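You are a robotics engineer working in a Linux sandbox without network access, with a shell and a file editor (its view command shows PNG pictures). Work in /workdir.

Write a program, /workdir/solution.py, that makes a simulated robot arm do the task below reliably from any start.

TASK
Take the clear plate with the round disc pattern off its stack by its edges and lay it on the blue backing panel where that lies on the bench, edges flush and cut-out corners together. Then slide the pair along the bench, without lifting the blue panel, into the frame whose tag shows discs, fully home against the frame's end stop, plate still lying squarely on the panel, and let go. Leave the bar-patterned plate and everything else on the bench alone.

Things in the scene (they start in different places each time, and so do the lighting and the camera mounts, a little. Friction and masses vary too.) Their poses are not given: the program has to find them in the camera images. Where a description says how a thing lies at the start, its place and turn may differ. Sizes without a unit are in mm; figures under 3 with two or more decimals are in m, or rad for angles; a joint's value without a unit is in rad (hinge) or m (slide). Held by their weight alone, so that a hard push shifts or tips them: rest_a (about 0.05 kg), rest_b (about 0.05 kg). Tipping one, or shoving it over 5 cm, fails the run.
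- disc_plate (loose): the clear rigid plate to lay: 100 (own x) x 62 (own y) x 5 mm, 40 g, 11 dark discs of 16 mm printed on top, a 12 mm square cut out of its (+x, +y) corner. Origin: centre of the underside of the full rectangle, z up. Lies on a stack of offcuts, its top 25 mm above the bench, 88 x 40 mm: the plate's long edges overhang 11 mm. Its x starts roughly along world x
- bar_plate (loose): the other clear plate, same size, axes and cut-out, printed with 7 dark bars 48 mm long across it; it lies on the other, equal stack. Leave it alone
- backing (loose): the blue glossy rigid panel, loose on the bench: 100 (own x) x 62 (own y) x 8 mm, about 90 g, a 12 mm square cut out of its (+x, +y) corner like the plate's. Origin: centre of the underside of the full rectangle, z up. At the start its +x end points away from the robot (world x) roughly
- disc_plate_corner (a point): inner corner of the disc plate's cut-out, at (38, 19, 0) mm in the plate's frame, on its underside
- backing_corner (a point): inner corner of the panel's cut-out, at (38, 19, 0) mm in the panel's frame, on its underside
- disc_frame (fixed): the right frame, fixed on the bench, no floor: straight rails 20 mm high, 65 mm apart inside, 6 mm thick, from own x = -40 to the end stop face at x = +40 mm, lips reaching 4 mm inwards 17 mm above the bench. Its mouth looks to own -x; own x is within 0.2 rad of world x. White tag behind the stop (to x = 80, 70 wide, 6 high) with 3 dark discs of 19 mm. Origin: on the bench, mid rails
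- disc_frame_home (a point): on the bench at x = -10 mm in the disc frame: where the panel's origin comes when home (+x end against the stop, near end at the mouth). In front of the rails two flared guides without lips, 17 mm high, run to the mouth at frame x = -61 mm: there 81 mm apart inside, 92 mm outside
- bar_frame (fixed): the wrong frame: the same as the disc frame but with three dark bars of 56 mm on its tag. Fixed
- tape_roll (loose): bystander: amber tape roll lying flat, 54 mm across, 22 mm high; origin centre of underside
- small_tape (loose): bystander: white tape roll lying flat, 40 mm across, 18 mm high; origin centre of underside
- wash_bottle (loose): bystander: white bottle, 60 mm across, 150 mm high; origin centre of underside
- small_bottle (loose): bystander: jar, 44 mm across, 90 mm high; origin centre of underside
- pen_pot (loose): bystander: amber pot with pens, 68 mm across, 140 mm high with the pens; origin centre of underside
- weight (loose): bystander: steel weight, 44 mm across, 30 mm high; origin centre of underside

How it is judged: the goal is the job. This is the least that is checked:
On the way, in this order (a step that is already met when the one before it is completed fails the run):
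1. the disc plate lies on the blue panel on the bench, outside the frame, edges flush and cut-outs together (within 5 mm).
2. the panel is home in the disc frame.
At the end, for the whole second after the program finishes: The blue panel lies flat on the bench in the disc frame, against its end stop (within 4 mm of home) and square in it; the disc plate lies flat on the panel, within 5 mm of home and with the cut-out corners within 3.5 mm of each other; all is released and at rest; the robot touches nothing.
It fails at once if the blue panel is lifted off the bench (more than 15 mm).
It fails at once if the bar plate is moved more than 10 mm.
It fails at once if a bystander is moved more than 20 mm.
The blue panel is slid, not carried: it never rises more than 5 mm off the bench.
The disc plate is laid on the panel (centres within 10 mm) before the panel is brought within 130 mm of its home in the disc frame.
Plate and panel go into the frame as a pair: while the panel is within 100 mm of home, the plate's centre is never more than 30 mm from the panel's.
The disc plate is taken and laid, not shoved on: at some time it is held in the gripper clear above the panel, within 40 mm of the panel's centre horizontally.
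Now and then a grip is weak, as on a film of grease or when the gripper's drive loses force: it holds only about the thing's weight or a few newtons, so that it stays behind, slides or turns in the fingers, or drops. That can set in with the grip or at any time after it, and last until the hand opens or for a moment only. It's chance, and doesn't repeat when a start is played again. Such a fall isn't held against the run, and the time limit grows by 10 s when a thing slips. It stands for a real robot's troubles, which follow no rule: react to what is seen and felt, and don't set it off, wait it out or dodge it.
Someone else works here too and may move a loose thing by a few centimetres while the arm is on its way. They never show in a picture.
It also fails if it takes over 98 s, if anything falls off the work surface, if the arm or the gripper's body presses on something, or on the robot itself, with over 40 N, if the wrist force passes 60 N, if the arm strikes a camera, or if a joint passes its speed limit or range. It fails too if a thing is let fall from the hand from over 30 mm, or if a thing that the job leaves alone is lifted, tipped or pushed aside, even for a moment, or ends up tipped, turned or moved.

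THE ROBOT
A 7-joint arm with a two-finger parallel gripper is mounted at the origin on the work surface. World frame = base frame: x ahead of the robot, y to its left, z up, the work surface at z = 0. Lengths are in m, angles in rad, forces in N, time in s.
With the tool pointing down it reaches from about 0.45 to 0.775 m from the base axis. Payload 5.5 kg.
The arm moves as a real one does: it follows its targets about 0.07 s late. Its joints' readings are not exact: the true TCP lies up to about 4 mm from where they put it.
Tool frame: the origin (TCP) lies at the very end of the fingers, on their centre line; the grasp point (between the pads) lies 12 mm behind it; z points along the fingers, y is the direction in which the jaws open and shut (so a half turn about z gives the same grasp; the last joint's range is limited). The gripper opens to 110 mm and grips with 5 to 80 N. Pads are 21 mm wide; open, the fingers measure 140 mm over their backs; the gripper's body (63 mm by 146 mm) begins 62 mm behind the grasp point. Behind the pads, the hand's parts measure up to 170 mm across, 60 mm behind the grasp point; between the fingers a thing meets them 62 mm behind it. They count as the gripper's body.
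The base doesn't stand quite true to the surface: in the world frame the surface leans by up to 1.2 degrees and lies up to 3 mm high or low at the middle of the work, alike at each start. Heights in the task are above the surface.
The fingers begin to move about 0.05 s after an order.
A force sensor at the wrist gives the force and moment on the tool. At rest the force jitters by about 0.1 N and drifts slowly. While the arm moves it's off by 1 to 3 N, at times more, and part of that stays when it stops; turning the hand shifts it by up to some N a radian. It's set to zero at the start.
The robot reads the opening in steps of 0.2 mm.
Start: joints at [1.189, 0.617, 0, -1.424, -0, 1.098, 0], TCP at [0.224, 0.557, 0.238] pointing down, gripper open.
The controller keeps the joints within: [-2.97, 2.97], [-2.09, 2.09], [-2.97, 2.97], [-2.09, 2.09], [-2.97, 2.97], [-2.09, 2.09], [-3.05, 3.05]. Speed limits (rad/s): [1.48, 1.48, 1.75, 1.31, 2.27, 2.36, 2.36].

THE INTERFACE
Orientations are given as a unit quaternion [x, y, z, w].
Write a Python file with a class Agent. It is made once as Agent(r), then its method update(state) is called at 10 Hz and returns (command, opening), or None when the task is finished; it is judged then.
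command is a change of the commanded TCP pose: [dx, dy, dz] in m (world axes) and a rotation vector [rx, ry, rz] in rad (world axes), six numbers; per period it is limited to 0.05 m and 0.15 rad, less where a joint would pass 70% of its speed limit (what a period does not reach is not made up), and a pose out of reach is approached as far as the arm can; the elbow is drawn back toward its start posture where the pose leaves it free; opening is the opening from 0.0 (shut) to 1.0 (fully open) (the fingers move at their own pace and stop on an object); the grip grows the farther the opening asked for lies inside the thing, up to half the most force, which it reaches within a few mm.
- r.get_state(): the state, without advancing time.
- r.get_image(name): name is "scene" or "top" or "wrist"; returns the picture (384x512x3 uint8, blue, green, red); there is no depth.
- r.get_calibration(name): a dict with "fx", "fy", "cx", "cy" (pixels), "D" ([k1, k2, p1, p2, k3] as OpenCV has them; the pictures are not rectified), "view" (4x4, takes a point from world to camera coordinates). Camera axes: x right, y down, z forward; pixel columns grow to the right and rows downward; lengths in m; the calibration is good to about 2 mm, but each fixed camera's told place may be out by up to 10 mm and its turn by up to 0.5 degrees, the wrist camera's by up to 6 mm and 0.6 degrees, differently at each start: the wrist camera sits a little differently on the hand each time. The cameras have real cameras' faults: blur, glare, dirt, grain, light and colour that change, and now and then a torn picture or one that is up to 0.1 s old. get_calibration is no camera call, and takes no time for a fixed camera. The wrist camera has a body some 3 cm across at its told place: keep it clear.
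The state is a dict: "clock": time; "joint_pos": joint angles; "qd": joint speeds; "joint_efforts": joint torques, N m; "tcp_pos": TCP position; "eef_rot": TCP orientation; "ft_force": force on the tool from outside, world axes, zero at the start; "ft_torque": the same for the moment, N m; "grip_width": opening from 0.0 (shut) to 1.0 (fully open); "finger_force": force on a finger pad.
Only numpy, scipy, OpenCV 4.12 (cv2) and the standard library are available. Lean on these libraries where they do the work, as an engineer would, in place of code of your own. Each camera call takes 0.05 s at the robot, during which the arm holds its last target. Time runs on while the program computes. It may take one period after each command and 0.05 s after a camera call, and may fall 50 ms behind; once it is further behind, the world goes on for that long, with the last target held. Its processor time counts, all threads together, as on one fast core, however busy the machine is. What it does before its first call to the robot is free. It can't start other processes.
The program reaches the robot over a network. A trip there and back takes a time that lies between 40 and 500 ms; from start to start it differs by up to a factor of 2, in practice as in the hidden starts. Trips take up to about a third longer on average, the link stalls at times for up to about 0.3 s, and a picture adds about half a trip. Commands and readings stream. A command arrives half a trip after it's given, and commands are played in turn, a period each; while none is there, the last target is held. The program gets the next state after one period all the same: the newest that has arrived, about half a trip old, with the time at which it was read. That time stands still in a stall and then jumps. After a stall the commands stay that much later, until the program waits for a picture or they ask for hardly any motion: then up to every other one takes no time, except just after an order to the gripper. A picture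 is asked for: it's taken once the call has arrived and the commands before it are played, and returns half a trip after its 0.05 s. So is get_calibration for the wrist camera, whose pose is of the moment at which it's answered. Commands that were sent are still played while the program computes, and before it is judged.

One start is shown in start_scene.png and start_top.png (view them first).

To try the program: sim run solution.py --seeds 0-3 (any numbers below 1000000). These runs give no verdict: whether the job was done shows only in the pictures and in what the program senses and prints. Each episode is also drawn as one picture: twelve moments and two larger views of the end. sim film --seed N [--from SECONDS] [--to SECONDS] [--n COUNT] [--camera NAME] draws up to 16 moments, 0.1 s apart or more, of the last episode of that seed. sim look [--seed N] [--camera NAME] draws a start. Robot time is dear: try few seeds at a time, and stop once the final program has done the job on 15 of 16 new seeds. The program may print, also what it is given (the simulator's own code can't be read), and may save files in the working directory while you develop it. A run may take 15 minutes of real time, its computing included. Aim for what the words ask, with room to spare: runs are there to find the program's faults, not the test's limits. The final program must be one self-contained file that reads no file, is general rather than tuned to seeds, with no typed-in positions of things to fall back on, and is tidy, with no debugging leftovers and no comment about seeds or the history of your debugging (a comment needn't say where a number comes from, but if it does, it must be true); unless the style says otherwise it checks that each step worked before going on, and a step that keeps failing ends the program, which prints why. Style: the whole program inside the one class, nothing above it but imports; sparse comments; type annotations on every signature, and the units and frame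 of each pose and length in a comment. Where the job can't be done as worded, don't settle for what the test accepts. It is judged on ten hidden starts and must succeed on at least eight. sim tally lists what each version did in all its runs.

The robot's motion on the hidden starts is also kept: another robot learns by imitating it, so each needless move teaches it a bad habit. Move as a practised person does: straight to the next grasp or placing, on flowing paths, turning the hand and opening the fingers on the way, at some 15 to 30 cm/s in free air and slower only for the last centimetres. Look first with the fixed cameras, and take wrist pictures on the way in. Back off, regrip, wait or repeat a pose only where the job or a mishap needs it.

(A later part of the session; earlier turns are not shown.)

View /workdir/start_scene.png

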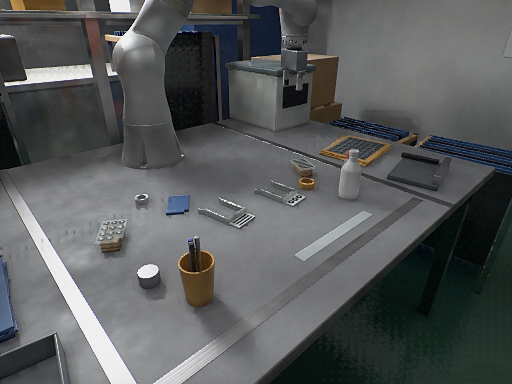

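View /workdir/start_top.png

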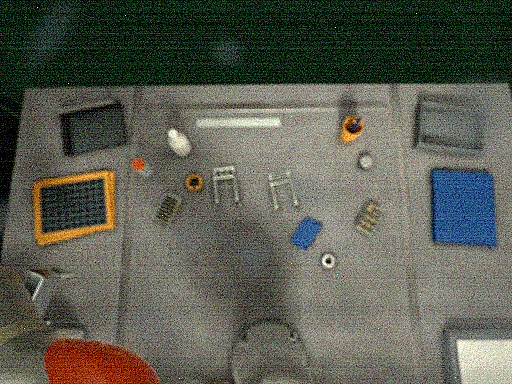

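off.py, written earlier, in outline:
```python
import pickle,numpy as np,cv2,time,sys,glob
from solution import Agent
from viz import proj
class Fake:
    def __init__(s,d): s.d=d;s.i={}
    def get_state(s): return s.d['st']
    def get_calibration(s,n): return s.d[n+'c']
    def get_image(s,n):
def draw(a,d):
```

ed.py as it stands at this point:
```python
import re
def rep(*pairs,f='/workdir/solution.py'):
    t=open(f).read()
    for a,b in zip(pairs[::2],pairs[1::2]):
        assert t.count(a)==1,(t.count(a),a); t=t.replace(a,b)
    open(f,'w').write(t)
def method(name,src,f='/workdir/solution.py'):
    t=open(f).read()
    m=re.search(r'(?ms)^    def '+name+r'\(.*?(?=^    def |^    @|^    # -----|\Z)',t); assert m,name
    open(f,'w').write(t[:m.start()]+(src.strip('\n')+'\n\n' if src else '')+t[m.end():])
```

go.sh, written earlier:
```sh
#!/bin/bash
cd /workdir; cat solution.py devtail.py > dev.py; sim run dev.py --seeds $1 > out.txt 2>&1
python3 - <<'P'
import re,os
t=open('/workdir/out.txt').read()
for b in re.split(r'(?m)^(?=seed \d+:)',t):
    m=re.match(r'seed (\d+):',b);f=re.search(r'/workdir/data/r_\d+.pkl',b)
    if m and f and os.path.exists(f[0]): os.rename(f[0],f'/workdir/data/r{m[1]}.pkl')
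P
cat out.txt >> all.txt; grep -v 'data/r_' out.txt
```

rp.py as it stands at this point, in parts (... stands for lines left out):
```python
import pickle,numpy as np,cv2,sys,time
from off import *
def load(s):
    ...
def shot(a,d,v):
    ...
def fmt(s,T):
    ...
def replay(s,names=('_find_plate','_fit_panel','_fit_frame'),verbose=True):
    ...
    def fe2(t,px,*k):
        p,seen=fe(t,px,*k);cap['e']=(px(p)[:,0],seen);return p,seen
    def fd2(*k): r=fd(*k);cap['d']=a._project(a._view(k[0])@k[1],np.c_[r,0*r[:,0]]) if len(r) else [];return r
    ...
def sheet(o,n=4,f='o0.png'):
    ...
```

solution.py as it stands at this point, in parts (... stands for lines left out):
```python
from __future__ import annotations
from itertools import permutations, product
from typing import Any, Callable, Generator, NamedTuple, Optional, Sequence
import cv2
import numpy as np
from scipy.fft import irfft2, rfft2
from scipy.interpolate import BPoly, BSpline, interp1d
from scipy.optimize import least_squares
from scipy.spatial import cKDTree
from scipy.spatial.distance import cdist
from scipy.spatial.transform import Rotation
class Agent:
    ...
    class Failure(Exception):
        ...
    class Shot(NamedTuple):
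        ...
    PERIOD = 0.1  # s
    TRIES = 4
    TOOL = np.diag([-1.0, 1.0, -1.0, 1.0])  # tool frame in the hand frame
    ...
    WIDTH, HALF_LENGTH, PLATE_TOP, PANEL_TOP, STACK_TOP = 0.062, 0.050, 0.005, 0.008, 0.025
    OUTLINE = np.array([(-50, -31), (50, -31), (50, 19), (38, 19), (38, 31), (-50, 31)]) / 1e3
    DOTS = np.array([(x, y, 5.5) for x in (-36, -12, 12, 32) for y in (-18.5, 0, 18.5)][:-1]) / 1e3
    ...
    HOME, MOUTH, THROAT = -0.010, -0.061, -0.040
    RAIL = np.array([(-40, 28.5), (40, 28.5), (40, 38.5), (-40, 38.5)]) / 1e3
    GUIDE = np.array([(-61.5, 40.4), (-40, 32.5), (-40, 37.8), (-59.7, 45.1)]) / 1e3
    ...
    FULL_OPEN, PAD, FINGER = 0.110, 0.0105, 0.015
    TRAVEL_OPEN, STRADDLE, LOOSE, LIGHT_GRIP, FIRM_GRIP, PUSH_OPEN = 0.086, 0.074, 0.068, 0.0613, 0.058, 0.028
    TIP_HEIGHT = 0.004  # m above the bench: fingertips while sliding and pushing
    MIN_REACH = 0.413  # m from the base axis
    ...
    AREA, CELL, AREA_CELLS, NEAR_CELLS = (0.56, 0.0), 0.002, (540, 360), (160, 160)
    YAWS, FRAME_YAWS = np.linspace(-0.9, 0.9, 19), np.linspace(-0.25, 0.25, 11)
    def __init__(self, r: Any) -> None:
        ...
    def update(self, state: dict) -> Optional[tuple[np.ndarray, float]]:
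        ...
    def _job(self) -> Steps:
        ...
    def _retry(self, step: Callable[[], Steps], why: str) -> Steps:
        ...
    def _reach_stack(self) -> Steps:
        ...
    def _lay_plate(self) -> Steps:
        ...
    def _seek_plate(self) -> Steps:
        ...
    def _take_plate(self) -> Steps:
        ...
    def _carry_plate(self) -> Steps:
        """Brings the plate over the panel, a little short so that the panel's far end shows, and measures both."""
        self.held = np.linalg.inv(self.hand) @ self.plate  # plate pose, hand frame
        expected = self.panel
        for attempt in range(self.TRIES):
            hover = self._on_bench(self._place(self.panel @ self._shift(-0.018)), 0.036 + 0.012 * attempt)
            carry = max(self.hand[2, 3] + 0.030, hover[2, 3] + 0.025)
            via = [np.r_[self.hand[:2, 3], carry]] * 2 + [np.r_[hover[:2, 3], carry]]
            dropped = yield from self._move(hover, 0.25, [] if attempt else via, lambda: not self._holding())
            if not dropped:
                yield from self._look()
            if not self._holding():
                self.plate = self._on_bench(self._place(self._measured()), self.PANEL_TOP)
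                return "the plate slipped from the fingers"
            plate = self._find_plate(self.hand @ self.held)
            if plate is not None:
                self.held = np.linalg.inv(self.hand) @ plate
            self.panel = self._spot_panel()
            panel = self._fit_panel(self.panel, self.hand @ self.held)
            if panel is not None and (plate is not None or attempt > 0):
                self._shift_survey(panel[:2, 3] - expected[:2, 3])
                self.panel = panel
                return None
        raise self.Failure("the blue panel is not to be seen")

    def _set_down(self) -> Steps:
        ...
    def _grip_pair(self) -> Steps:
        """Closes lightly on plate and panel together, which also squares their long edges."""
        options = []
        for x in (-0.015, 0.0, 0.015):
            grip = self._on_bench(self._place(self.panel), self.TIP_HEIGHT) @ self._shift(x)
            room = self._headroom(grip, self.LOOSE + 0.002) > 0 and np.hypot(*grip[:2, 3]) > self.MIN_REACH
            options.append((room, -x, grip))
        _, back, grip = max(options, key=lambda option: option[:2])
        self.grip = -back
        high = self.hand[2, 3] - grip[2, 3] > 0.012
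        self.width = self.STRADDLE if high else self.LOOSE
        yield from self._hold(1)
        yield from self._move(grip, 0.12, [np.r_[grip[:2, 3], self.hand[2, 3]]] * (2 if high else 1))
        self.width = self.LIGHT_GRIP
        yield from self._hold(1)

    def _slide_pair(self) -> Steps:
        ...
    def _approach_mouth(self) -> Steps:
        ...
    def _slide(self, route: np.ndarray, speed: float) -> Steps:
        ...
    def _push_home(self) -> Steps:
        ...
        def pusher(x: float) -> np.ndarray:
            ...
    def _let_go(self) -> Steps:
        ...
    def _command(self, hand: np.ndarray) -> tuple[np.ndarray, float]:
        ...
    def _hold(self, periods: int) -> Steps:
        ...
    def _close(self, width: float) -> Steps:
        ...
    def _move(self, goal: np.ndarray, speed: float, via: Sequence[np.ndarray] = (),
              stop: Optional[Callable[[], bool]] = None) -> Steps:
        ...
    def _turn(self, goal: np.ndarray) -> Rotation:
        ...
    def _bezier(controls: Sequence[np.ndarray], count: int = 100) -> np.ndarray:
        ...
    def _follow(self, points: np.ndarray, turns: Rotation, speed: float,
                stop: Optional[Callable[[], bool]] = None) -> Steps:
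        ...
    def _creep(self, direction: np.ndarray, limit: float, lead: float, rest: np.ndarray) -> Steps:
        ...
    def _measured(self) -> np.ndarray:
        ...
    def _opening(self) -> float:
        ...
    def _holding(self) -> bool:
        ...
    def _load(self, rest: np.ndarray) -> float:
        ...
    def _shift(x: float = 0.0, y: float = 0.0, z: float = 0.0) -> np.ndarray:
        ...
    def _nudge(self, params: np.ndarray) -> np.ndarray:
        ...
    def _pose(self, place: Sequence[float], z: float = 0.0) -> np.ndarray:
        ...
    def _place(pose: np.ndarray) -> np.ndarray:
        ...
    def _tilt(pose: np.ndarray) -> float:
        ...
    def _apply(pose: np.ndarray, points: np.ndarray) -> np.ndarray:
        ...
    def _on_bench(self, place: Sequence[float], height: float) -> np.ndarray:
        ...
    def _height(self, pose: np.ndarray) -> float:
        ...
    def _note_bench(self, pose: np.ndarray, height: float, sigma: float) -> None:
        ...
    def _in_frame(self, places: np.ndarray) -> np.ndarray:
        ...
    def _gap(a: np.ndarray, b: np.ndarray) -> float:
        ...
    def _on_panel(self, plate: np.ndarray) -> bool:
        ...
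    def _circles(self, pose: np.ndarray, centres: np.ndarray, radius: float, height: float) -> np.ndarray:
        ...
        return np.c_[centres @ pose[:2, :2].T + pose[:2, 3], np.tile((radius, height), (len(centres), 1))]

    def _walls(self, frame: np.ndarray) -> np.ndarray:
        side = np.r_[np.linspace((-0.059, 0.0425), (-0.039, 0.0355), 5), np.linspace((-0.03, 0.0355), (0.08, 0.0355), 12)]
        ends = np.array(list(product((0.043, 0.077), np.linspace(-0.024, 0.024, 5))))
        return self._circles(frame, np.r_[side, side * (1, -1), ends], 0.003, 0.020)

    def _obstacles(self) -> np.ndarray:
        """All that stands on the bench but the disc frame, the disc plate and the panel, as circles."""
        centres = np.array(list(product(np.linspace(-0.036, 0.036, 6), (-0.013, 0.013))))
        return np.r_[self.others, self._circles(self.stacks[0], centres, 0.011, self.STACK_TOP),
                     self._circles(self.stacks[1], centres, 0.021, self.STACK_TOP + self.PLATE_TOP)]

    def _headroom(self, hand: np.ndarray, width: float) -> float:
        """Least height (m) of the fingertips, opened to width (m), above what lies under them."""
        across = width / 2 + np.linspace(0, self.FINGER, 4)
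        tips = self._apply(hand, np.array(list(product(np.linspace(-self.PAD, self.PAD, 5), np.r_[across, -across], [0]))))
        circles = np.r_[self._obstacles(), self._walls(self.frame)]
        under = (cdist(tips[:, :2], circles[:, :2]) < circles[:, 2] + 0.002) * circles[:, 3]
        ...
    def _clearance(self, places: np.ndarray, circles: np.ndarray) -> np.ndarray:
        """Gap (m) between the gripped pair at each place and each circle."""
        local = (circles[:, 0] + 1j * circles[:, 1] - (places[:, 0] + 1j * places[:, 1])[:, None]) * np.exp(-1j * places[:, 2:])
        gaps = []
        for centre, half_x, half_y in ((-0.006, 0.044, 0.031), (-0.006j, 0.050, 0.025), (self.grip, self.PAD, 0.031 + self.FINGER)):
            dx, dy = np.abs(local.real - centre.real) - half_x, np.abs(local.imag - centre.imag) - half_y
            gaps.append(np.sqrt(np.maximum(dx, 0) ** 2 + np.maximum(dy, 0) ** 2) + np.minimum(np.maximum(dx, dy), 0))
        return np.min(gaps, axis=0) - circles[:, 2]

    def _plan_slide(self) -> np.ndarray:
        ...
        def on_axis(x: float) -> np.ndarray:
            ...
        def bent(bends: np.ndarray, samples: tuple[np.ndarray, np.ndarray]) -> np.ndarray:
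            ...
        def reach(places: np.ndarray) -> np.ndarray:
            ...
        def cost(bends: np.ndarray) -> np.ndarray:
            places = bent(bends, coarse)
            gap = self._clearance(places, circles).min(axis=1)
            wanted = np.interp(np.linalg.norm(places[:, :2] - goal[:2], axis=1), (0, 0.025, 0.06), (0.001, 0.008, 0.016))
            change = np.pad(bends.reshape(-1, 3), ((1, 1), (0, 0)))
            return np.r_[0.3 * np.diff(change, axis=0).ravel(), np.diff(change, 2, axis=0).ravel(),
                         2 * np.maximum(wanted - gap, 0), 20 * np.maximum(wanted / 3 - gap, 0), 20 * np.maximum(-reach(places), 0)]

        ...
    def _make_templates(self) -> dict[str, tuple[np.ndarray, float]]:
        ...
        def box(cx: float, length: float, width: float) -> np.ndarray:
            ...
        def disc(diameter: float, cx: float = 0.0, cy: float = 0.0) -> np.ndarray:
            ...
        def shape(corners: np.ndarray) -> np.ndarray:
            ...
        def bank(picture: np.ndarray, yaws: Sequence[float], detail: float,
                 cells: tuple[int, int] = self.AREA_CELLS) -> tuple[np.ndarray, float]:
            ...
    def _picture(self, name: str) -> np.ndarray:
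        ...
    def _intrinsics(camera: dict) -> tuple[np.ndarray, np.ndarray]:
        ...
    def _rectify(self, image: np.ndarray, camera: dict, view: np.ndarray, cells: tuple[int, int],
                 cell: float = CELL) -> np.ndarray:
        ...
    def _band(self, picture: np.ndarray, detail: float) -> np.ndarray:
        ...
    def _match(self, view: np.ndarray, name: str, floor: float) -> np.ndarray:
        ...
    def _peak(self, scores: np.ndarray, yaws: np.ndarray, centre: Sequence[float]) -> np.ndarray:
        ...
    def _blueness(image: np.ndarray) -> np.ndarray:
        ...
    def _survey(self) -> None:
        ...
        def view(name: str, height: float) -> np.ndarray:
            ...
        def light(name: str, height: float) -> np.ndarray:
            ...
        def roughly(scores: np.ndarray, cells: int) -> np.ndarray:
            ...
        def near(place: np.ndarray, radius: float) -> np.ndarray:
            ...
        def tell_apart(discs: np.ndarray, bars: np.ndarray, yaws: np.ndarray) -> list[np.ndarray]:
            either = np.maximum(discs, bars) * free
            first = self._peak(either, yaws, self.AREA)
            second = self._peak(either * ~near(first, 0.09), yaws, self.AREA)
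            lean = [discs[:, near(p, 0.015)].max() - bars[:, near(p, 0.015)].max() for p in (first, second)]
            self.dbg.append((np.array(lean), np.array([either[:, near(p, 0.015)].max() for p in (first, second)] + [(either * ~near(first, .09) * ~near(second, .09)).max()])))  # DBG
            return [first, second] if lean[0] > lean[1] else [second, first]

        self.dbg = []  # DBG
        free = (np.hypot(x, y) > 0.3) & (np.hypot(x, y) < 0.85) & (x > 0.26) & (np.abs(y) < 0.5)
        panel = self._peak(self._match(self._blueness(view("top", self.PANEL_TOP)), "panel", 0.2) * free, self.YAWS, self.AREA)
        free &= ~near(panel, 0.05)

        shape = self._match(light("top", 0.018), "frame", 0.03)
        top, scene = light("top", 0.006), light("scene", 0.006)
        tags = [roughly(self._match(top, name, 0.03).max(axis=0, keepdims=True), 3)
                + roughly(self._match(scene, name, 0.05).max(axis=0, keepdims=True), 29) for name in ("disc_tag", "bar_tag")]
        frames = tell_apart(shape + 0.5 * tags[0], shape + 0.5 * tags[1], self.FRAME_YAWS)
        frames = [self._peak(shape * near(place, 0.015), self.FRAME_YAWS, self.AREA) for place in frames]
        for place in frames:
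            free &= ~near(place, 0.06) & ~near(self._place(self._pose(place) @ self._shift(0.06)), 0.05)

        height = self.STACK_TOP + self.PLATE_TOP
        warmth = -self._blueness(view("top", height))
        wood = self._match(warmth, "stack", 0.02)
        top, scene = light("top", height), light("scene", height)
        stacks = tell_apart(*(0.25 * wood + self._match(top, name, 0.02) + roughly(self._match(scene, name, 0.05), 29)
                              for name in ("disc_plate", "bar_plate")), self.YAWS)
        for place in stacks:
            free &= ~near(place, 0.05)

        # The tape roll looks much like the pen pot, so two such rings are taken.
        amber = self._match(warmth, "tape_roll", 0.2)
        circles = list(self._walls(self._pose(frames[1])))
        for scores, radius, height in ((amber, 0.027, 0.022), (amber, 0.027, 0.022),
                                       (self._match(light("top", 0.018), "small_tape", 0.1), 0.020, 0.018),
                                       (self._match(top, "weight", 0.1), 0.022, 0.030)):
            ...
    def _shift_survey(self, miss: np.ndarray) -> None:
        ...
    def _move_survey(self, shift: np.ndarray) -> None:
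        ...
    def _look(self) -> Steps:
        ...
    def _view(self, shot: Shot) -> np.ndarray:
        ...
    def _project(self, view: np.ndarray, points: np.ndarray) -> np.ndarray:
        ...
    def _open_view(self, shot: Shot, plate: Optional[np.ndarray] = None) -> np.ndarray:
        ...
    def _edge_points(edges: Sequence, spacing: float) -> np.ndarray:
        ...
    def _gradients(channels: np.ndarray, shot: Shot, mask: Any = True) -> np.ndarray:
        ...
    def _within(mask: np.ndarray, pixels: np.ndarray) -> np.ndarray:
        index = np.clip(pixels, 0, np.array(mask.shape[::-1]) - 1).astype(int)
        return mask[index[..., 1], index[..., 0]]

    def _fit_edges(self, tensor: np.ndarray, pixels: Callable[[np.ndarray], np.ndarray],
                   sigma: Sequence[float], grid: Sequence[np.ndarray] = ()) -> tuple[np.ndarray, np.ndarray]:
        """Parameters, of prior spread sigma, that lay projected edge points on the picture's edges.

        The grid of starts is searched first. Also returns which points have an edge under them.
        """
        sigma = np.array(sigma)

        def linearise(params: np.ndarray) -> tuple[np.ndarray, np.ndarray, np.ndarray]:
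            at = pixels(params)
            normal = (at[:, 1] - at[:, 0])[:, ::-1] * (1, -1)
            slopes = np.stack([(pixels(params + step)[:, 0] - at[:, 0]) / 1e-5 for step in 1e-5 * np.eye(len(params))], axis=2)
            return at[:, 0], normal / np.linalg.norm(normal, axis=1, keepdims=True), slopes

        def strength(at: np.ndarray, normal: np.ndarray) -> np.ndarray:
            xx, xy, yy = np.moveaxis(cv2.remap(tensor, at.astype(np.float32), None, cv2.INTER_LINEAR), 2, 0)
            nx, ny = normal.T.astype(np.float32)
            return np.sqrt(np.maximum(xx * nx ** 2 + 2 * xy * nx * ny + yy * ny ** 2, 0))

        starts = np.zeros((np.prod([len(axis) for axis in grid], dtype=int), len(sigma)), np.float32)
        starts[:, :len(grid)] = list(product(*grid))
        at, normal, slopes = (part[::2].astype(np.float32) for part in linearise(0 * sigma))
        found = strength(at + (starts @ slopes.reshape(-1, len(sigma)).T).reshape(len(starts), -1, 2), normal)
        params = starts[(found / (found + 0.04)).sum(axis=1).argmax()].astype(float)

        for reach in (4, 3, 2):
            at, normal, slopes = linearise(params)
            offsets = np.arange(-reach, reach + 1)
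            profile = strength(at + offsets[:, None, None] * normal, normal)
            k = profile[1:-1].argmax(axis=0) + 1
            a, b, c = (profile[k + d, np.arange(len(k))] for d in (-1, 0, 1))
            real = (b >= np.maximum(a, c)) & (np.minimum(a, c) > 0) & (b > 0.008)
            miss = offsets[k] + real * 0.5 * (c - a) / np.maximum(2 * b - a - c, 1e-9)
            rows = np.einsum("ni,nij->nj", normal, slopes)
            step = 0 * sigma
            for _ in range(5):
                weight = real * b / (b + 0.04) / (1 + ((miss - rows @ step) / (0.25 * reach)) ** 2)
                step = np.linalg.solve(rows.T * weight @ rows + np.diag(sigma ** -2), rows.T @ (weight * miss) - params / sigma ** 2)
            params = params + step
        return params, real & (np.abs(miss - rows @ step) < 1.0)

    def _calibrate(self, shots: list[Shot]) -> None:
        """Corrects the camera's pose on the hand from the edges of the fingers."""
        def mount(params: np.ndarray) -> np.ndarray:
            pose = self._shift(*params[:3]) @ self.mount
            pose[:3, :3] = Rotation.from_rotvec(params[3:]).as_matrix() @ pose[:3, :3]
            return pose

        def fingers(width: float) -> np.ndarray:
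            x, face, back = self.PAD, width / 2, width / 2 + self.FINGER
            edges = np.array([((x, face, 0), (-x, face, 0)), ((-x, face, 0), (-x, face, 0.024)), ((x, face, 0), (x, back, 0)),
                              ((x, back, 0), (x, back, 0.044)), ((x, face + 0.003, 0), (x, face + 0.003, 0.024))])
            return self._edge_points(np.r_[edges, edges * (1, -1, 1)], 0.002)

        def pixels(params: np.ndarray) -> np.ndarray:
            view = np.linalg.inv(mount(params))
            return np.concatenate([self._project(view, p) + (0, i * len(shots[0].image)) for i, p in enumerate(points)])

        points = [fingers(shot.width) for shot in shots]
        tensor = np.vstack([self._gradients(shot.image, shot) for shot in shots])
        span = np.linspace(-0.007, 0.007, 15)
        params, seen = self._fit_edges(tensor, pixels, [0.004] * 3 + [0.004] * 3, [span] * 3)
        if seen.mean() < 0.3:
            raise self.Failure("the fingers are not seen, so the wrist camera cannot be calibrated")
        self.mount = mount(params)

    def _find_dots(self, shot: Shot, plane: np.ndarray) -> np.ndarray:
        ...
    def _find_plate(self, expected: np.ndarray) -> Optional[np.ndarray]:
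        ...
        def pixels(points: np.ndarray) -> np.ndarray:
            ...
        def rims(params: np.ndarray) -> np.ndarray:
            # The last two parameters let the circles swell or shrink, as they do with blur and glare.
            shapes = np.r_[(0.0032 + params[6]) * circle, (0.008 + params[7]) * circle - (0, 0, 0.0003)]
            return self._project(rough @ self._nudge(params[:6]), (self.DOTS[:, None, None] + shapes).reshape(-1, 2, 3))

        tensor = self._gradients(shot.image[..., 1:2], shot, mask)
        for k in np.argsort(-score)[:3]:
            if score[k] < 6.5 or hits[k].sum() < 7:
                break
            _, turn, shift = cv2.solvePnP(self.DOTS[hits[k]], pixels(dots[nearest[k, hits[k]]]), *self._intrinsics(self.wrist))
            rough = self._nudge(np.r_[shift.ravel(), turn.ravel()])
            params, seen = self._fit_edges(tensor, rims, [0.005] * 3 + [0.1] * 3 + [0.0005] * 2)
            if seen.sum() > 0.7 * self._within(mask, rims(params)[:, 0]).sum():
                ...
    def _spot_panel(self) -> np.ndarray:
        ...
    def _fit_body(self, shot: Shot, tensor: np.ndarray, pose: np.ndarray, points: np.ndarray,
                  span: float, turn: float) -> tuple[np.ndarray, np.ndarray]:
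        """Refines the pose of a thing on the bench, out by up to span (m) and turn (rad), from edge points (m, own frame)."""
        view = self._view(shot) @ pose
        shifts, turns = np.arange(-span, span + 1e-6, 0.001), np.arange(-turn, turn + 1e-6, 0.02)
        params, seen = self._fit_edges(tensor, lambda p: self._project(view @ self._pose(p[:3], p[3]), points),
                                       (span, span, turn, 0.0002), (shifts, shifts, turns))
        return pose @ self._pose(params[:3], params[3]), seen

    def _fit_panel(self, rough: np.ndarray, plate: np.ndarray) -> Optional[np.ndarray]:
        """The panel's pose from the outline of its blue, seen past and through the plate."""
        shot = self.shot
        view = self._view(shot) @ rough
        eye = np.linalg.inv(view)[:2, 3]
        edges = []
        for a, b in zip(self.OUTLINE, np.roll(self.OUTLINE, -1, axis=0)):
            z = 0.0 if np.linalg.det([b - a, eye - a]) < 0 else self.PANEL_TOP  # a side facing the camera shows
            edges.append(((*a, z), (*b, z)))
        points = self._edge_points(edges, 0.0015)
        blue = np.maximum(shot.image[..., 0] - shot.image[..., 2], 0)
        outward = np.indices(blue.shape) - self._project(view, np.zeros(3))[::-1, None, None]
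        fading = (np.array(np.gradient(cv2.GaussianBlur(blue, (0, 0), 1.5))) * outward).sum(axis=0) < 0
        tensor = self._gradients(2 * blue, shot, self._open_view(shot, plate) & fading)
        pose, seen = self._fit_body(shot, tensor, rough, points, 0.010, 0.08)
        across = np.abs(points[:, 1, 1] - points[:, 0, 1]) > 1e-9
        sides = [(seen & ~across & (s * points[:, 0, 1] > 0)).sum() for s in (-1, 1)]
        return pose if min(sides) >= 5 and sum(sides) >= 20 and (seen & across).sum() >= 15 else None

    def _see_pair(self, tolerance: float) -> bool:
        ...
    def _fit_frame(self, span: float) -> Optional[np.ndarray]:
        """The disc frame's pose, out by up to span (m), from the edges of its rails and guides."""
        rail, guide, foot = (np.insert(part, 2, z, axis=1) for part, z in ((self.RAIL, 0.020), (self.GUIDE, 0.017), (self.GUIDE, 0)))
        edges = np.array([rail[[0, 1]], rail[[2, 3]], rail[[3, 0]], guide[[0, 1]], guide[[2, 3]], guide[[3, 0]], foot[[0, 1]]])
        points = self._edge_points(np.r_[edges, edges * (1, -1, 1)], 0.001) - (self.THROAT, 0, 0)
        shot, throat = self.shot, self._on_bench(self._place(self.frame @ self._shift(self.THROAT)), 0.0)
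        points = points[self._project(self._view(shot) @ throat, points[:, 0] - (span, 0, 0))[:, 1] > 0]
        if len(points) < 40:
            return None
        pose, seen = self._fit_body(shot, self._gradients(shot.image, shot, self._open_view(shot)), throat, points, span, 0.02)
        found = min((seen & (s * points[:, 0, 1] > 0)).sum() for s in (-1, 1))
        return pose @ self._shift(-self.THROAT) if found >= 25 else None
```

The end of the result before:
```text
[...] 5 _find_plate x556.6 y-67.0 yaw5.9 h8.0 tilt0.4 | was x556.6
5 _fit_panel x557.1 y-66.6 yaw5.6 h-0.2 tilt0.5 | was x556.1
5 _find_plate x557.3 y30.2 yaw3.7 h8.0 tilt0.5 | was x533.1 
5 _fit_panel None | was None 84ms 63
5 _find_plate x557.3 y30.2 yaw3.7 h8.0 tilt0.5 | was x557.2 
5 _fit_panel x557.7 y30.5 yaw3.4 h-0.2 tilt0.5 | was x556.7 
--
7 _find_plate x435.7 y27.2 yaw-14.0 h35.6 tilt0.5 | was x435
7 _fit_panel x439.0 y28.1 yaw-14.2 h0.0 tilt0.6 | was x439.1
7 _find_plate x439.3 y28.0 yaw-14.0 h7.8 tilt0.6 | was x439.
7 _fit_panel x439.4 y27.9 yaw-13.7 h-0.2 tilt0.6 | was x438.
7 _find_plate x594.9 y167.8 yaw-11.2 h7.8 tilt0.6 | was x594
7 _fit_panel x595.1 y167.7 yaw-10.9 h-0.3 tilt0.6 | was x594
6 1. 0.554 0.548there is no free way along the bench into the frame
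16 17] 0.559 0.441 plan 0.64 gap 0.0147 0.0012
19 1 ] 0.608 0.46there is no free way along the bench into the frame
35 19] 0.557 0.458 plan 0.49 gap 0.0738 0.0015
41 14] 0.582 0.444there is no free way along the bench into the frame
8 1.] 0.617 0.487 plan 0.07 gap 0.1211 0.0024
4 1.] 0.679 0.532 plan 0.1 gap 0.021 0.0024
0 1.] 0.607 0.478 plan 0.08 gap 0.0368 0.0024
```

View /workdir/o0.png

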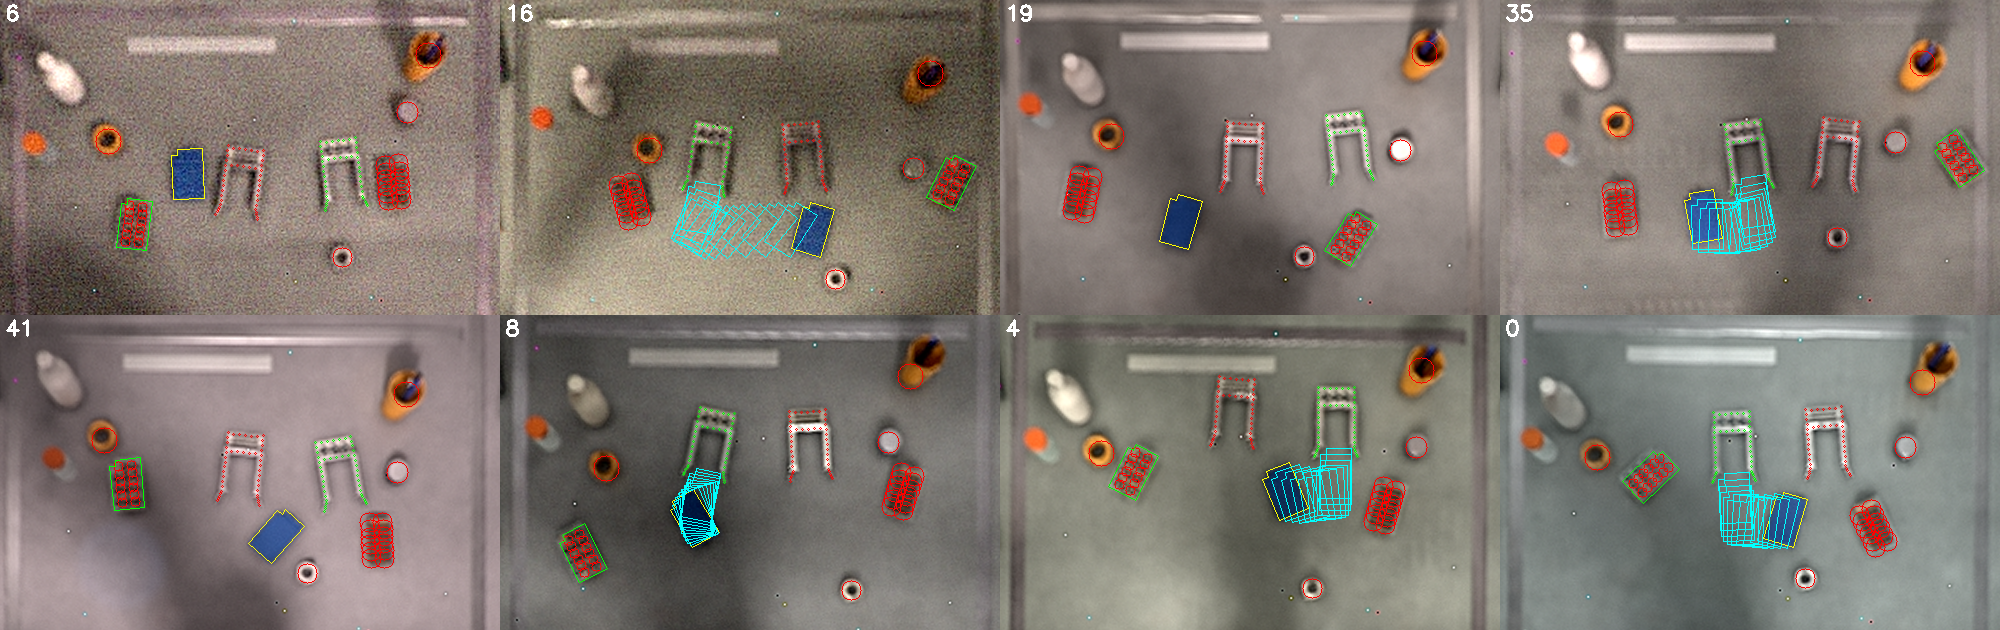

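```bash
cd /workdir; cat > feas.py <<'E'
from off import *
from scipy import ndimage as ni
for s in sys.argv[1:]:
    d=pickle.load(open(f'data/s{s}.pkl','rb'));a=Agent(Fake(d));a._survey()
    C=np.r_[a._obstacles(),a._walls(a.frame)];st=a._place(a.panel);h=.002
    xs=np.arange(.33,.64,h);ys=np.arange(min(st[1],a.frame[1,3])-.08,max(st[1],a.frame[1,3])+.08,h);ts=np.arange(-2,2,.04)
    X,Y=np.meshgrid(xs,ys,indexing='ij');P=np.c_[X.ravel(),Y.ravel()]
    from scipy.spatial import cKDTree
    for g in(-.03,-.015,0,.015):
        a.grip=g;V=np.zeros((len(ts),)+X.shape,np.float32)
        for k,t in enumerate(ts):
            u=np.arange(-40,41)*h;U,W=np.meshgrid(u,u,indexing='ij');K=a._clearance(np.c_[U.ravel(),W.ravel(),np.full(U.size,t)],np.zeros((1,4))).reshape(U.shape)
            F=np.full((len(xs)+400,len(ys)+600),1.)
            for c in C:
                i,j=int(round((c[0]-xs[0])/h))+200,int(round((c[1]-ys[0])/h))+300
                if 40<=i<F.shape[0]-41 and 40<=j<F.shape[1]-41: np.minimum(F[i-40:i+41,j-40:j+41],K-c[2],out=F[i-40:i+41,j-40:j+41])
            V[k]=F[200:-200,300:-300]
        R=np.hypot(X+g*np.cos(ts)[:,None,None],Y+g*np.sin(ts)[:,None,None])
        idx=lambda p:(int(round((p[2]+2)/.04)),int(round((p[0]-xs[0])/h)),int(round((p[1]-ys[0])/h)))
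        go=a._place(a.frame@a._shift(-.092));out=[]
        for rm in(.41,0):
            best=None
            for m in np.arange(-.02,.004,.002):
                L,_=ni.label((V>m)&(R>rm),np.ones((3,3,3)))
                if L[idx(st)] and L[idx(st)]==L[idx(go)]: best=round(m*1e3)
                else: break
            out.append(best)
        print(s,g,out,'at goal',round(V[idx(go)]*1e3,1))
E
python3 feas.py 6 19 41
```

```text
6 -0.03 [-8, -8] at goal -6.2
6 -0.015 [-8, -8] at goal -6.2
6 0 [-8, -8] at goal -6.2
6 0.015 [-8, -8] at goal -6.2
19 -0.03 [None, None] at goal -21.3
19 -0.015 [None, None] at goal -21.3
19 0 [None, None] at goal -21.3
19 0.015 [None, None] at goal -21.3
41 -0.03 [None, None] at goal -26.8
41 -0.015 [None, None] at goal -25.5
41 0 [None, None] at goal -25.2
41 0.015 [-16, -16] at goal -15.3
```

```bash
cd /workdir; python3 - <<'E'
from ed import *
method('_obstacles','''
    def _obstacles(self) -> np.ndarray:
        """All that stands on the bench but the disc frame, the disc plate and the panel, as circles."""
        stack, plate = (np.array(list(product(np.linspace(-x, x, 7), (-y, y)))) for x, y in ((0.035, 0.012), (0.040, 0.021)))
        return np.concatenate([self.others, *(self._circles(pose, stack, 0.010, self.STACK_TOP) for pose in self.stacks),
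                               self._circles(self.stacks[1], plate, 0.011, self.STACK_TOP + self.PLATE_TOP)])
''')
rep("""        return np.min(gaps, axis=0) - circles[:, 2]""","""        overhead = circles[:, 3] == self.STACK_TOP + self.PLATE_TOP  # the pair passes under the bar plate's rim
        return np.minimum(np.minimum(gaps[0], gaps[1]) + overhead, gaps[2]) - circles[:, 2]""",
"0.022, 0.030)):","0.022, 0.031)):","(0.001, 0.008, 0.016)","(0.001, 0.007, 0.014)",
"""            room = self._headroom(grip, self.LOOSE + 0.002) > 0 and np.hypot(*grip[:2, 3]) > self.MIN_REACH
            options.append((room, -x, grip))
        _, back, grip = max(options, key=lambda option: option[:2])
        self.grip = -back
""","""            at_mouth = self.frame @ self._shift(self.MOUTH - self.HALF_LENGTH + x, z=self.TIP_HEIGHT)
            room = [self._headroom(pose, self.LOOSE + 0.002) > 0 for pose in (grip, at_mouth)]
            options.append((room[0] and np.hypot(*grip[:2, 3]) > self.MIN_REACH, room[1], -x))
        self.grip = -max(options)[2]
        grip = self._on_bench(self._place(self.panel), self.TIP_HEIGHT) @ self._shift(self.grip)
""")
from rp import *
o=[x[0][70:384,130:390] for s in (4,5) for x in replay(s,('_fit_panel',),False)]
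sheet([cv2.resize(i,None,fx=1.5,fy=1.5,interpolation=cv2.INTER_NEAREST) for i in o[:4]+o[7:]],4)
E
```

View /workdir/o0.png

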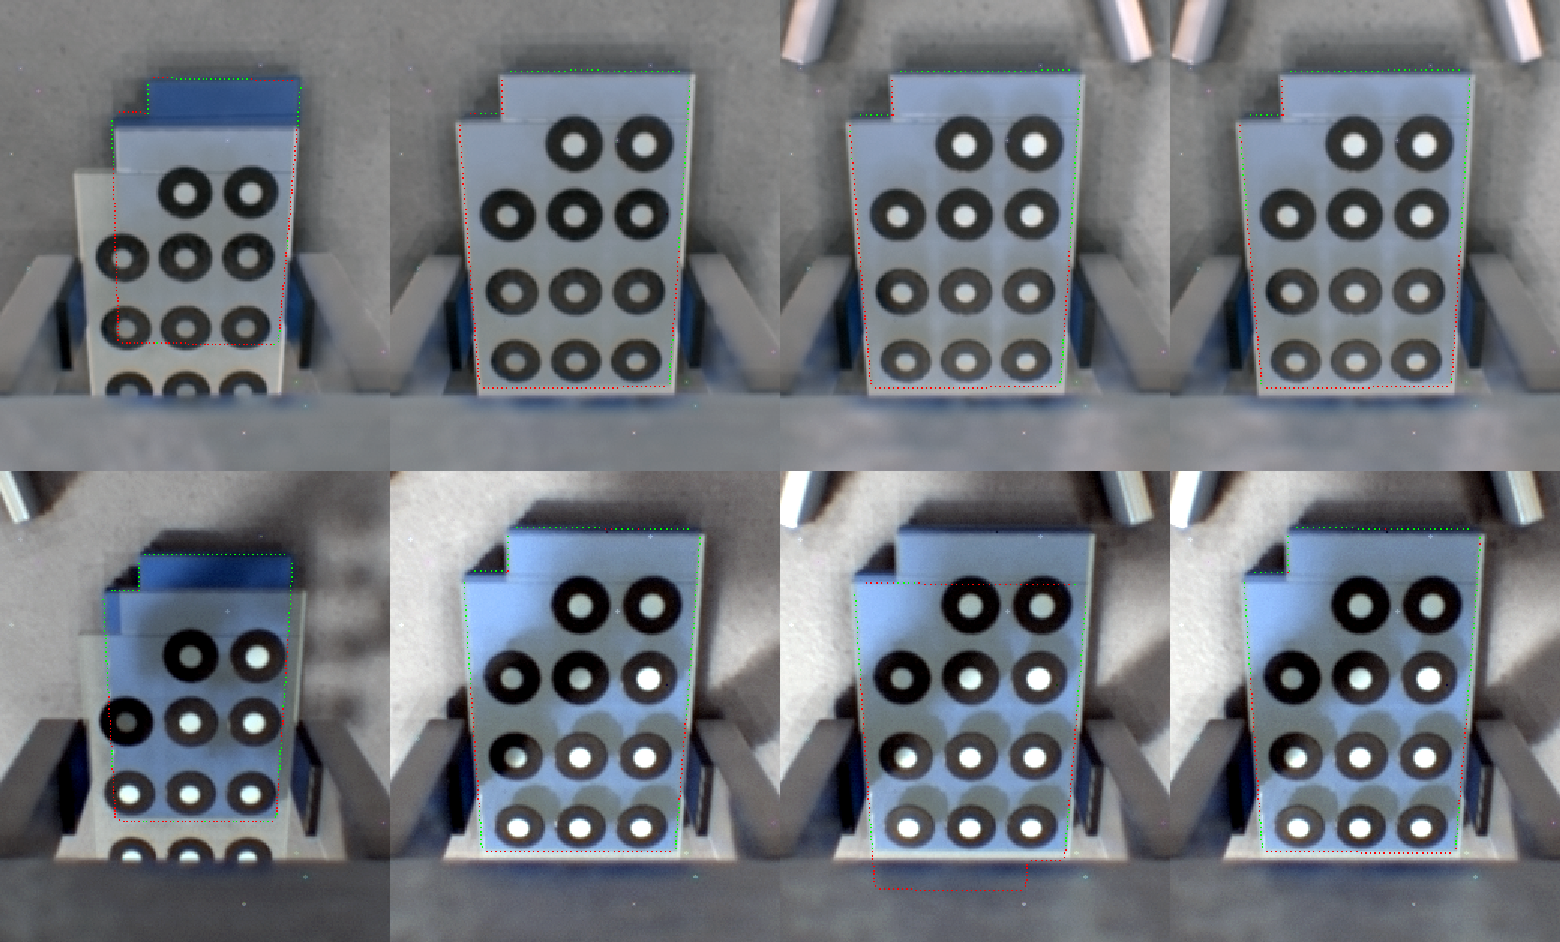

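```bash
cd /workdir; python3 - <<'E'
from ed import *
rep("""        tensor = self._gradients(2 * blue, shot, self._open_view(shot, plate) & fading)
        pose, seen = self._fit_body(shot, tensor, rough, points, 0.010, 0.08)
""","""        rim = self._project(self._view(shot) @ plate, np.insert(1.03 * self.OUTLINE, 2, self.PLATE_TOP, axis=1))
        bare = cv2.fillPoly(np.ones(blue.shape, np.uint8), [np.rint(rim).astype(np.int32)], 0)
        mask = self._open_view(shot, plate) & fading
        tensor = self._gradients(blue, shot, mask * 2.0) + self._gradients(shot.image, shot, mask * bare)
        pose, misses = self._fit_body(shot, tensor.astype(np.float32), rough, points, 0.010, 0.08)
        seen = misses < 2.5
""","return params, real & (np.abs(miss - rows @ step) < 1.0)","return params, np.where(real, np.abs(miss - rows @ step), np.inf)",
"Also returns which points have an edge under them.","Also returns how far (pixels) each point is from its edge.",
"params, seen = self._fit_edges(tensor, pixels,","params, misses = self._fit_edges(tensor, pixels,","if seen.mean() < 0.3","if (misses < 1).mean() < 0.3",
"params, seen = self._fit_edges(tensor, rims","params, misses = self._fit_edges(tensor, rims","if seen.sum() > 0.7","if (misses < 1).sum() > 0.7",
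"params, seen = self._fit_edges(tensor, lambda","params, misses = self._fit_edges(tensor, lambda","params[3]), seen","params[3]), misses",
"pose, seen = self._fit_body(shot, self._grad","pose, misses = self._fit_body(shot, self._grad","min((seen & (s * points[:, 0, 1] > 0)).sum() for s in (-1, 1))\n        return pose @","min(((misses < 1) & (s * points[:, 0, 1] > 0)).sum() for s in (-1, 1))\n        return pose @")
rep("(px(p)[:,0],seen)","(px(p)[:,0],seen<1.2)",f='rp.py')
E
python3 rp.py 4 | grep panel | cut -c1-60; ./go.sh 2,3,8,9,16,35
```

```text
4 _fit_panel x538.7 y-69.4 yaw21.1 h-0.0 tilt0.6 | was x539.
4 _fit_panel x545.6 y-67.8 yaw22.8 h-0.1 tilt0.6 | was x538.
4 _fit_panel x556.4 y-174.4 yaw0.7 h-0.2 tilt0.6 | was None 
4 _fit_panel x556.4 y-174.4 yaw0.7 h-0.2 tilt0.6 | was None 
4 _fit_panel x556.4 y-174.4 yaw0.7 h-0.2 tilt0.6 | was None 
4 _fit_panel x556.6 y-174.6 yaw1.1 h-0.1 tilt0.6 | was x556.
4 _fit_panel x559.3 y-174.4 yaw0.5 h-0.2 tilt0.6 | was x558.
seed 2: ran (19.57 s, 1.43 s of it while the program computed)
  peaks (forces smoothed over 0.04 s; joint_speed as a share of its limit): {'wrist_N': 19.69, 'joint_speed': 0.4}; upsets: ['backing was moved 19 mm at 4.2 s']
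  printed:
      0.0 _survey ['x363.9 y267.9 yaw5.1 h25.0 tilt0.6', 'x433.3 y82.0 yaw-1.9 h0.0 tilt0.6', 'x703.2 y-166.4 yaw-3.7 h0.0 tilt0.6'] [1862ms]
      4.5 _calibrate [5.2 0.8 1.8] [95ms]
      4.5 _find_plate x353.2 y262.4 yaw5.6 h25.6 tilt0.8 [76ms]
      4.5 _shift_survey [-10.8  -5.5] [0ms]
      4.5 _note_bench (0.025, np.float64(3.3), array([ 0.6, -0.1, 10.1])) [0ms]
      7.5 _find_plate x404.5 y77.1 yaw-1.9 h35.5 tilt0.7 [38ms]
      7.5 _spot_panel x442.5 y71.7 yaw-2.2 h0.0 tilt0.6 [8ms]
      7.5 _fit_panel x441.8 y71.2 yaw-1.5 h-0.0 tilt0.6 [48ms]
      7.5 _shift_survey [-10.8  -5.5  19.3  -5.3] [0ms]
      8.4-9.2 creep True went 0.97
      9.2 _note_bench (0.008, np.float64(1.2), array([ 0.5, -0.1, 10.2])) [0ms]
      10.2 _find_plate x441.9 y71.1 yaw-1.5 h8.0 tilt0.5 [40ms]
      10.2 _fit_panel x440.5 y71.2 yaw-1.1 h-0.2 tilt0.6 [67ms]
      10.2 _plan_slide (np.float64(60.7), np.float64(2.4)) [16ms]
      12.4 _fit_frame x697.2 y-169.2 yaw-4.1 h0.1 tilt0.6 [38ms]
      12.4 _find_plate x575.5 y-161.3 yaw-3.7 h8.0 tilt0.4 [44ms]
      12.4 _fit_panel x574.1 y-160.8 yaw-4.1 h-0.2 tilt0.6 [48ms]
      12.4 _plan_slide (np.float64(59.0), np.float64(2.4)) [0ms]
      15.8 _fit_frame x696.8 y-169.5 yaw-4.3 h0.3 tilt0.6 [26ms]
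      15.8 _find_plate x683.9 y-168.4 yaw-4.1 h8.4 tilt0.3 [41ms]
      16.1-17.1 creep True went 1.39
      18.2 _find_plate x687.5 y-168.8 yaw-4.1 h8.4 tilt0.2 [69ms]
    Done: the pair is home.
seed 3: ran (22.17 s, 1.26 s of it while the program computed)
  peaks (forces smoothed over 0.04 s; joint_speed as a share of its limit): {'wrist_N': 16.62, 'joint_speed': 0.38}; upsets: ['backing was moved 25 mm at 3.7 s']
  printed:
      0.0 _survey ['x375.2 y-366.5 yaw1.6 h25.0 tilt0.6', 'x514.1 y34.0 yaw0.9 h0.0 tilt0.6', 'x680.8 y126.6 yaw9.0 h0.0 tilt0.6'] [1582ms]
      6.7 _calibrate [ 0.3  0.6 -1.5] [141ms]
      6.7 _find_plate x371.1 y-364.4 yaw2.5 h26.1 tilt0.4 [40ms]
      6.7 _shift_survey [-4.   2.1] [0ms]
      6.7 _note_bench (0.025, np.float64(-2.6), array([ 0.9, -0.1,  9.8])) [0ms]
      10.7 _find_plate x492.1 y35.7 yaw0.9 h35.5 tilt0.4 [69ms]
      10.7 _spot_panel x504.1 y61.0 yaw-0.5 h0.0 tilt0.6 [12ms]
      10.7 _fit_panel x502.4 y61.0 yaw0.6 h-0.0 tilt0.6 [88ms]
      10.7 _shift_survey [-4.   2.1 -7.6 24.9] [0ms]
      11.6-12.8 creep True went 1.40
      12.8 _note_bench (0.008, np.float64(1.0), array([ 0.5, -0.4,  8.9])) [0ms]
      13.7 _find_plate x502.5 y60.9 yaw0.6 h7.9 tilt0.7 [68ms]
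      13.7 _fit_panel x501.5 y60.8 yaw1.2 h-0.1 tilt0.5 [72ms]
      13.7 _plan_slide (np.float64(69.0), np.float64(2.4)) [20ms]
      14.9 _fit_frame x683.4 y132.3 yaw9.2 h-0.1 tilt0.5 [48ms]
      14.9 _find_plate x559.9 y109.0 yaw8.7 h7.8 tilt0.8 [68ms]
      14.9 _fit_panel x558.9 y108.9 yaw9.1 h-0.2 tilt0.5 [64ms]
      14.9 _plan_slide (np.float64(73.7), np.float64(2.4)) [0ms]
      18.5 _fit_frame x683.1 y131.6 yaw8.9 h-0.3 tilt0.5 [24ms]
      18.5 _find_plate x670.2 y130.1 yaw9.2 h7.9 tilt0.6 [44ms]
      18.8-19.7 creep True went 1.09
      20.8 _find_plate x673.3 y130.7 yaw9.2 h8.0 tilt0.5 [58ms]
    Done: the pair is home.
seed 8: ran (25.86 s, 1.02 s of it while the program computed)
  peaks (forces smoothed over 0.04 s; joint_speed as a share of its limit): {'wrist_N': 25.3, 'joint_speed': 0.35}; upsets: ['backing was moved 16 mm at 5.9 s']
  printed:
      0.0 _survey ['x404.3 y336.2 yaw27.2 h25.0 tilt0.6', 'x473.6 y114.1 yaw30.7 h0.0 tilt0.6', 'x611.6 y81.6 yaw-11.3 h0.0 tilt0.6'] [1039ms]
      4.1 _calibrate [ 1.8 -1.8 -0. ] [58ms]
      4.1 _find_plate x405.7 y343.3 yaw27.2 h25.9 tilt0.4 [44ms]
      4.1 _shift_survey [1.3 7. ] [0ms]
      4.1 _note_bench (0.025, np.float64(4.3), array([ 0.8, -0.1, 10.2])) [4ms]
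      7.2 _find_plate x459.3 y111.9 yaw30.7 h35.4 tilt0.5 [43ms]
      7.2 _spot_panel x483.9 y131.7 yaw30.9 h0.0 tilt0.6 [8ms]
      7.2 _fit_panel x484.0 y131.5 yaw31.1 h-0.1 tilt0.6 [68ms]
      7.2 _shift_survey [ 1.3  7.   9.1 10.4] [0ms]
      8.0-10.2 creep False went 4.46
      11.7 _find_plate x484.1 y131.2 yaw31.1 h7.7 tilt0.3 [42ms]
      11.7 _spot_panel x485.0 y131.4 yaw31.4 h0.0 tilt0.6 [8ms]
    11.7 s: the plate was not felt to land on the panel
      14.2 _find_plate x469.7 y122.0 yaw31.4 h35.5 tilt0.4 [40ms]
      14.2 _spot_panel x485.2 y131.9 yaw32.0 h0.0 tilt0.6 [8ms]
      14.2 _fit_panel x483.6 y131.0 yaw31.0 h-0.0 tilt0.6 [61ms]
      14.2 _shift_survey [ 1.3  7.   9.1 10.4 -1.5 -0.4] [0ms]
      15.0-16.1 creep True went 1.18
      16.1 _note_bench (0.008, np.float64(1.8), array([ 0.4, -0.3, 10.7])) [0ms]
      17.1 _find_plate x483.6 y131.0 yaw31.0 h7.9 tilt0.3 [43ms]
      17.1 _fit_panel x483.0 y130.3 yaw31.8 h-0.2 tilt0.6 [70ms]
      17.1 _plan_slide (np.float64(107.9), np.float64(2.4)) [16ms]
      18.7 _fit_frame x613.7 y86.2 yaw-11.1 h0.1 tilt0.6 [60ms]
      18.7 _find_plate x502.5 y113.0 yaw-5.3 h7.9 tilt0.4 [64ms]
      18.7 _fit_panel x501.5 y112.9 yaw-4.7 h-0.2 tilt0.6 [84ms]
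      18.7 _plan_slide (np.float64(123.0), np.float64(2.4)) [20ms]
      22.2 _fit_frame x613.5 y86.2 yaw-11.1 h0.2 tilt0.6 [25ms]
      22.2 _find_plate x600.4 y88.6 yaw-11.4 h8.0 tilt0.4 [44ms]
      22.5-23.4 creep True went 1.23
      24.5 _find_plate x604.0 y87.8 yaw-11.2 h8.1 tilt0.3 [76ms]
    Done: the pair is home.
seed 9: ran (20.22 s, 0.56 s of it while the program computed)
  peaks (forces smoothed over 0.04 s; joint_speed as a share of its limit): {'wrist_N': 14.32, 'joint_speed': 0.38}; upsets: ['backing was moved 22 mm at 4.0 s']
  printed:
      0.0 _survey ['x376.6 y-326.3 yaw6.0 h25.0 tilt0.6', 'x498.4 y-63.0 yaw-3.9 h0.0 tilt0.6', 'x675.2 y-60.5 yaw8.0 h0.0 tilt0.6'] [1362ms]
      5.8 _calibrate [ 0.8  2.3 -0.5] [56ms]
      5.8 _find_plate x366.1 y-335.1 yaw6.1 h26.1 tilt0.3 [40ms]
      5.8 _shift_survey [-10.5  -8.8] [0ms]
      5.8 _note_bench (0.025, np.float64(-2.2), array([ 1. , -0.1,  9.8])) [0ms]
      9.0 _find_plate x469.6 y-70.6 yaw-3.9 h35.5 tilt0.3 [73ms]
      9.0 _spot_panel x472.9 y-78.3 yaw-3.8 h0.0 tilt0.6 [12ms]
      9.0 _fit_panel x470.4 y-78.8 yaw-3.7 h0.0 tilt0.6 [110ms]
      9.0 _shift_survey [-10.5  -8.8 -17.5  -6.9] [0ms]
      9.7-10.7 creep True went 1.29
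      10.7 _note_bench (0.008, np.float64(-0.2), array([ 0.6, -0.4,  9. ])) [0ms]
      11.7 _find_plate x470.4 y-78.8 yaw-3.7 h7.9 tilt0.4 [40ms]
      11.7 _fit_panel x469.2 y-78.4 yaw-3.9 h-0.2 tilt0.5 [43ms]
      11.7 _plan_slide (np.float64(70.7), np.float64(2.4)) [12ms]
      13.1 _fit_frame x669.0 y-65.2 yaw8.6 h-0.0 tilt0.5 [34ms]
      13.1 _find_plate x546.8 y-85.5 yaw7.7 h7.9 tilt0.4 [44ms]
      13.1 _fit_panel x545.6 y-85.3 yaw7.6 h-0.1 tilt0.5 [48ms]
      13.1 _plan_slide (np.float64(132.8), np.float64(2.4)) [0ms]
      16.5 _fit_frame x668.4 y-65.4 yaw8.4 h0.2 tilt0.5 [30ms]
      16.5 _find_plate x656.0 y-67.5 yaw8.3 h8.3 tilt0.5 [47ms]
      16.8-17.7 creep True went 1.29
      18.8 _find_plate x659.2 y-67.0 yaw8.6 h8.4 tilt0.5 [90ms]
    Done: the pair is home.
seed 16: ran (22.12 s, 0.64 s of it while the program computed)
  peaks (forces smoothed over 0.04 s; joint_speed as a share of its limit): {'wrist_N': 18.16, 'joint_speed': 0.54}; upsets: ['backing was moved 20 mm at 4.4 s']
  printed:
      0.0 _survey ['x518.0 y-401.6 yaw-26.3 h25.0 tilt0.6', 'x422.4 y-125.1 yaw-16.3 h0.0 tilt0.6', 'x552.9 y85.5 yaw-9.3 h0.0 tilt0.6'] [1369ms]
      6.2 _calibrate [ 3.7 -0.9 -2.2] [85ms]
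      6.2 _find_plate x521.7 y-399.1 yaw-26.5 h26.1 tilt0.3 [64ms]
      6.2 _shift_survey [3.8 2.5] [0ms]
      6.2 _note_bench (0.025, np.float64(-2.9), array([ 1. , -0. ,  9.7])) [0ms]
      9.8 _find_plate x408.6 y-117.5 yaw-16.4 h35.3 tilt0.4 [63ms]
      9.8 _spot_panel x451.0 y-123.3 yaw-16.6 h0.0 tilt0.6 [12ms]
      9.8 _fit_panel x450.0 y-123.2 yaw-15.7 h-0.1 tilt0.6 [56ms]
      9.8 _shift_survey [ 3.8  2.5 23.9 -0.7] [0ms]
      10.6-11.8 creep True went 1.51
      11.8 _note_bench (0.008, np.float64(-0.8), array([0.3, 0.4, 8.5])) [0ms]
      12.8 _find_plate x450.2 y-123.3 yaw-15.7 h8.0 tilt0.4 [41ms]
      12.8 _fit_panel x449.0 y-122.8 yaw-15.9 h-0.1 tilt0.5 [40ms]
      12.8 _plan_slide (np.float64(6.1), np.float64(2.4)) [207ms]
      15.1 _fit_frame x562.1 y92.4 yaw-8.4 h-0.1 tilt0.5 [39ms]
      15.1 _find_plate x441.8 y107.4 yaw-15.4 h8.0 tilt0.7 [64ms]
      15.1 _fit_panel x440.5 y108.0 yaw-15.5 h-0.1 tilt0.5 [64ms]
      15.1 _plan_slide (np.float64(50.5), np.float64(2.4)) [24ms]
      18.5 _fit_frame x561.9 y92.4 yaw-8.5 h-0.1 tilt0.5 [24ms]
      18.5 _find_plate x548.9 y94.4 yaw-8.4 h8.1 tilt0.4 [40ms]
      18.8-19.7 creep True went 1.17
      20.8 _find_plate x552.4 y93.7 yaw-8.4 h8.2 tilt0.4 [41ms]
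    Done: the pair is home.
seed 35: ran (23.89 s, 0.77 s of it while the program computed)
  peaks (forces smoothed over 0.04 s; joint_speed as a share of its limit): {'wrist_N': 21.08, 'joint_speed': 0.55}; upsets: ['backing was moved 22 mm at 3.4 s']
  printed:
      0.0 _survey ['x563.9 y-414.9 yaw34.1 h25.0 tilt0.6', 'x447.8 y95.2 yaw10.4 h0.0 tilt0.6', 'x557.2 y4.4 yaw8.3 h0.0 tilt0.6'] [929ms]
      6.6 _calibrate [4.6 1.3 4.8] [54ms]
      6.6 _find_plate x558.7 y-418.1 yaw33.7 h25.9 tilt0.3 [40ms]
      6.6 _shift_survey [-5.2 -3.2] [0ms]
      6.6 _note_bench (0.025, np.float64(-3.3), array([ 0.8, -0. ,  9.8])) [0ms]
      10.9 _find_plate x424.9 y88.7 yaw10.4 h35.6 tilt0.4 [79ms]
      10.9 _spot_panel x453.7 y72.4 yaw11.2 h0.0 tilt0.6 [16ms]
      10.9 _fit_panel x454.0 y72.9 yaw10.0 h-0.1 tilt0.6 [68ms]
      10.9 _shift_survey [ -5.2  -3.2  11.3 -19.1] [0ms]
      11.7-12.9 creep True went 1.36
      12.9 _note_bench (0.008, np.float64(1.0), array([0.4, 0.2, 9.1])) [0ms]
      13.9 _find_plate x454.3 y73.0 yaw10.2 h7.7 tilt0.7 [67ms]
      13.9 _fit_panel x452.0 y72.9 yaw10.0 h-0.4 tilt0.5 [68ms]
      13.9 _plan_slide (np.float64(70.4), np.float64(1.2)) [263ms]
      16.1 _fit_frame x560.4 y3.4 yaw8.0 h0.1 tilt0.5 [40ms]
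      16.1 _find_plate x448.1 y-17.4 yaw21.4 h7.9 tilt0.7 [44ms]
      16.1 _fit_panel x445.6 y-17.9 yaw21.0 h-0.3 tilt0.5 [56ms]
      16.1 _plan_slide (np.float64(74.4), np.float64(1.5)) [80ms]
      19.7 _fit_frame x560.2 y3.3 yaw8.0 h0.1 tilt0.5 [39ms]
      19.7 _find_plate x547.8 y1.9 yaw8.3 h7.9 tilt0.6 [64ms]
      20.0-21.4 creep True went 2.06
      22.5 _find_plate x550.8 y2.4 yaw8.1 h8.0 tilt0.6 [59ms]
    Done: the pair is home.
seed 2 drawn, picture: /workdir/pics/film_41_2.png
seed 3 drawn, picture: /workdir/pics/film_41_3.png
seed 8 drawn, picture: /workdir/pics/film_41_8.png
seed 9 drawn, picture: /workdir/pics/film_41_9.png
seed 16 drawn, picture: /workdir/pics/film_41_16.png
seed 35 drawn, picture: /workdir/pics/film_41_35.png
6 run
```

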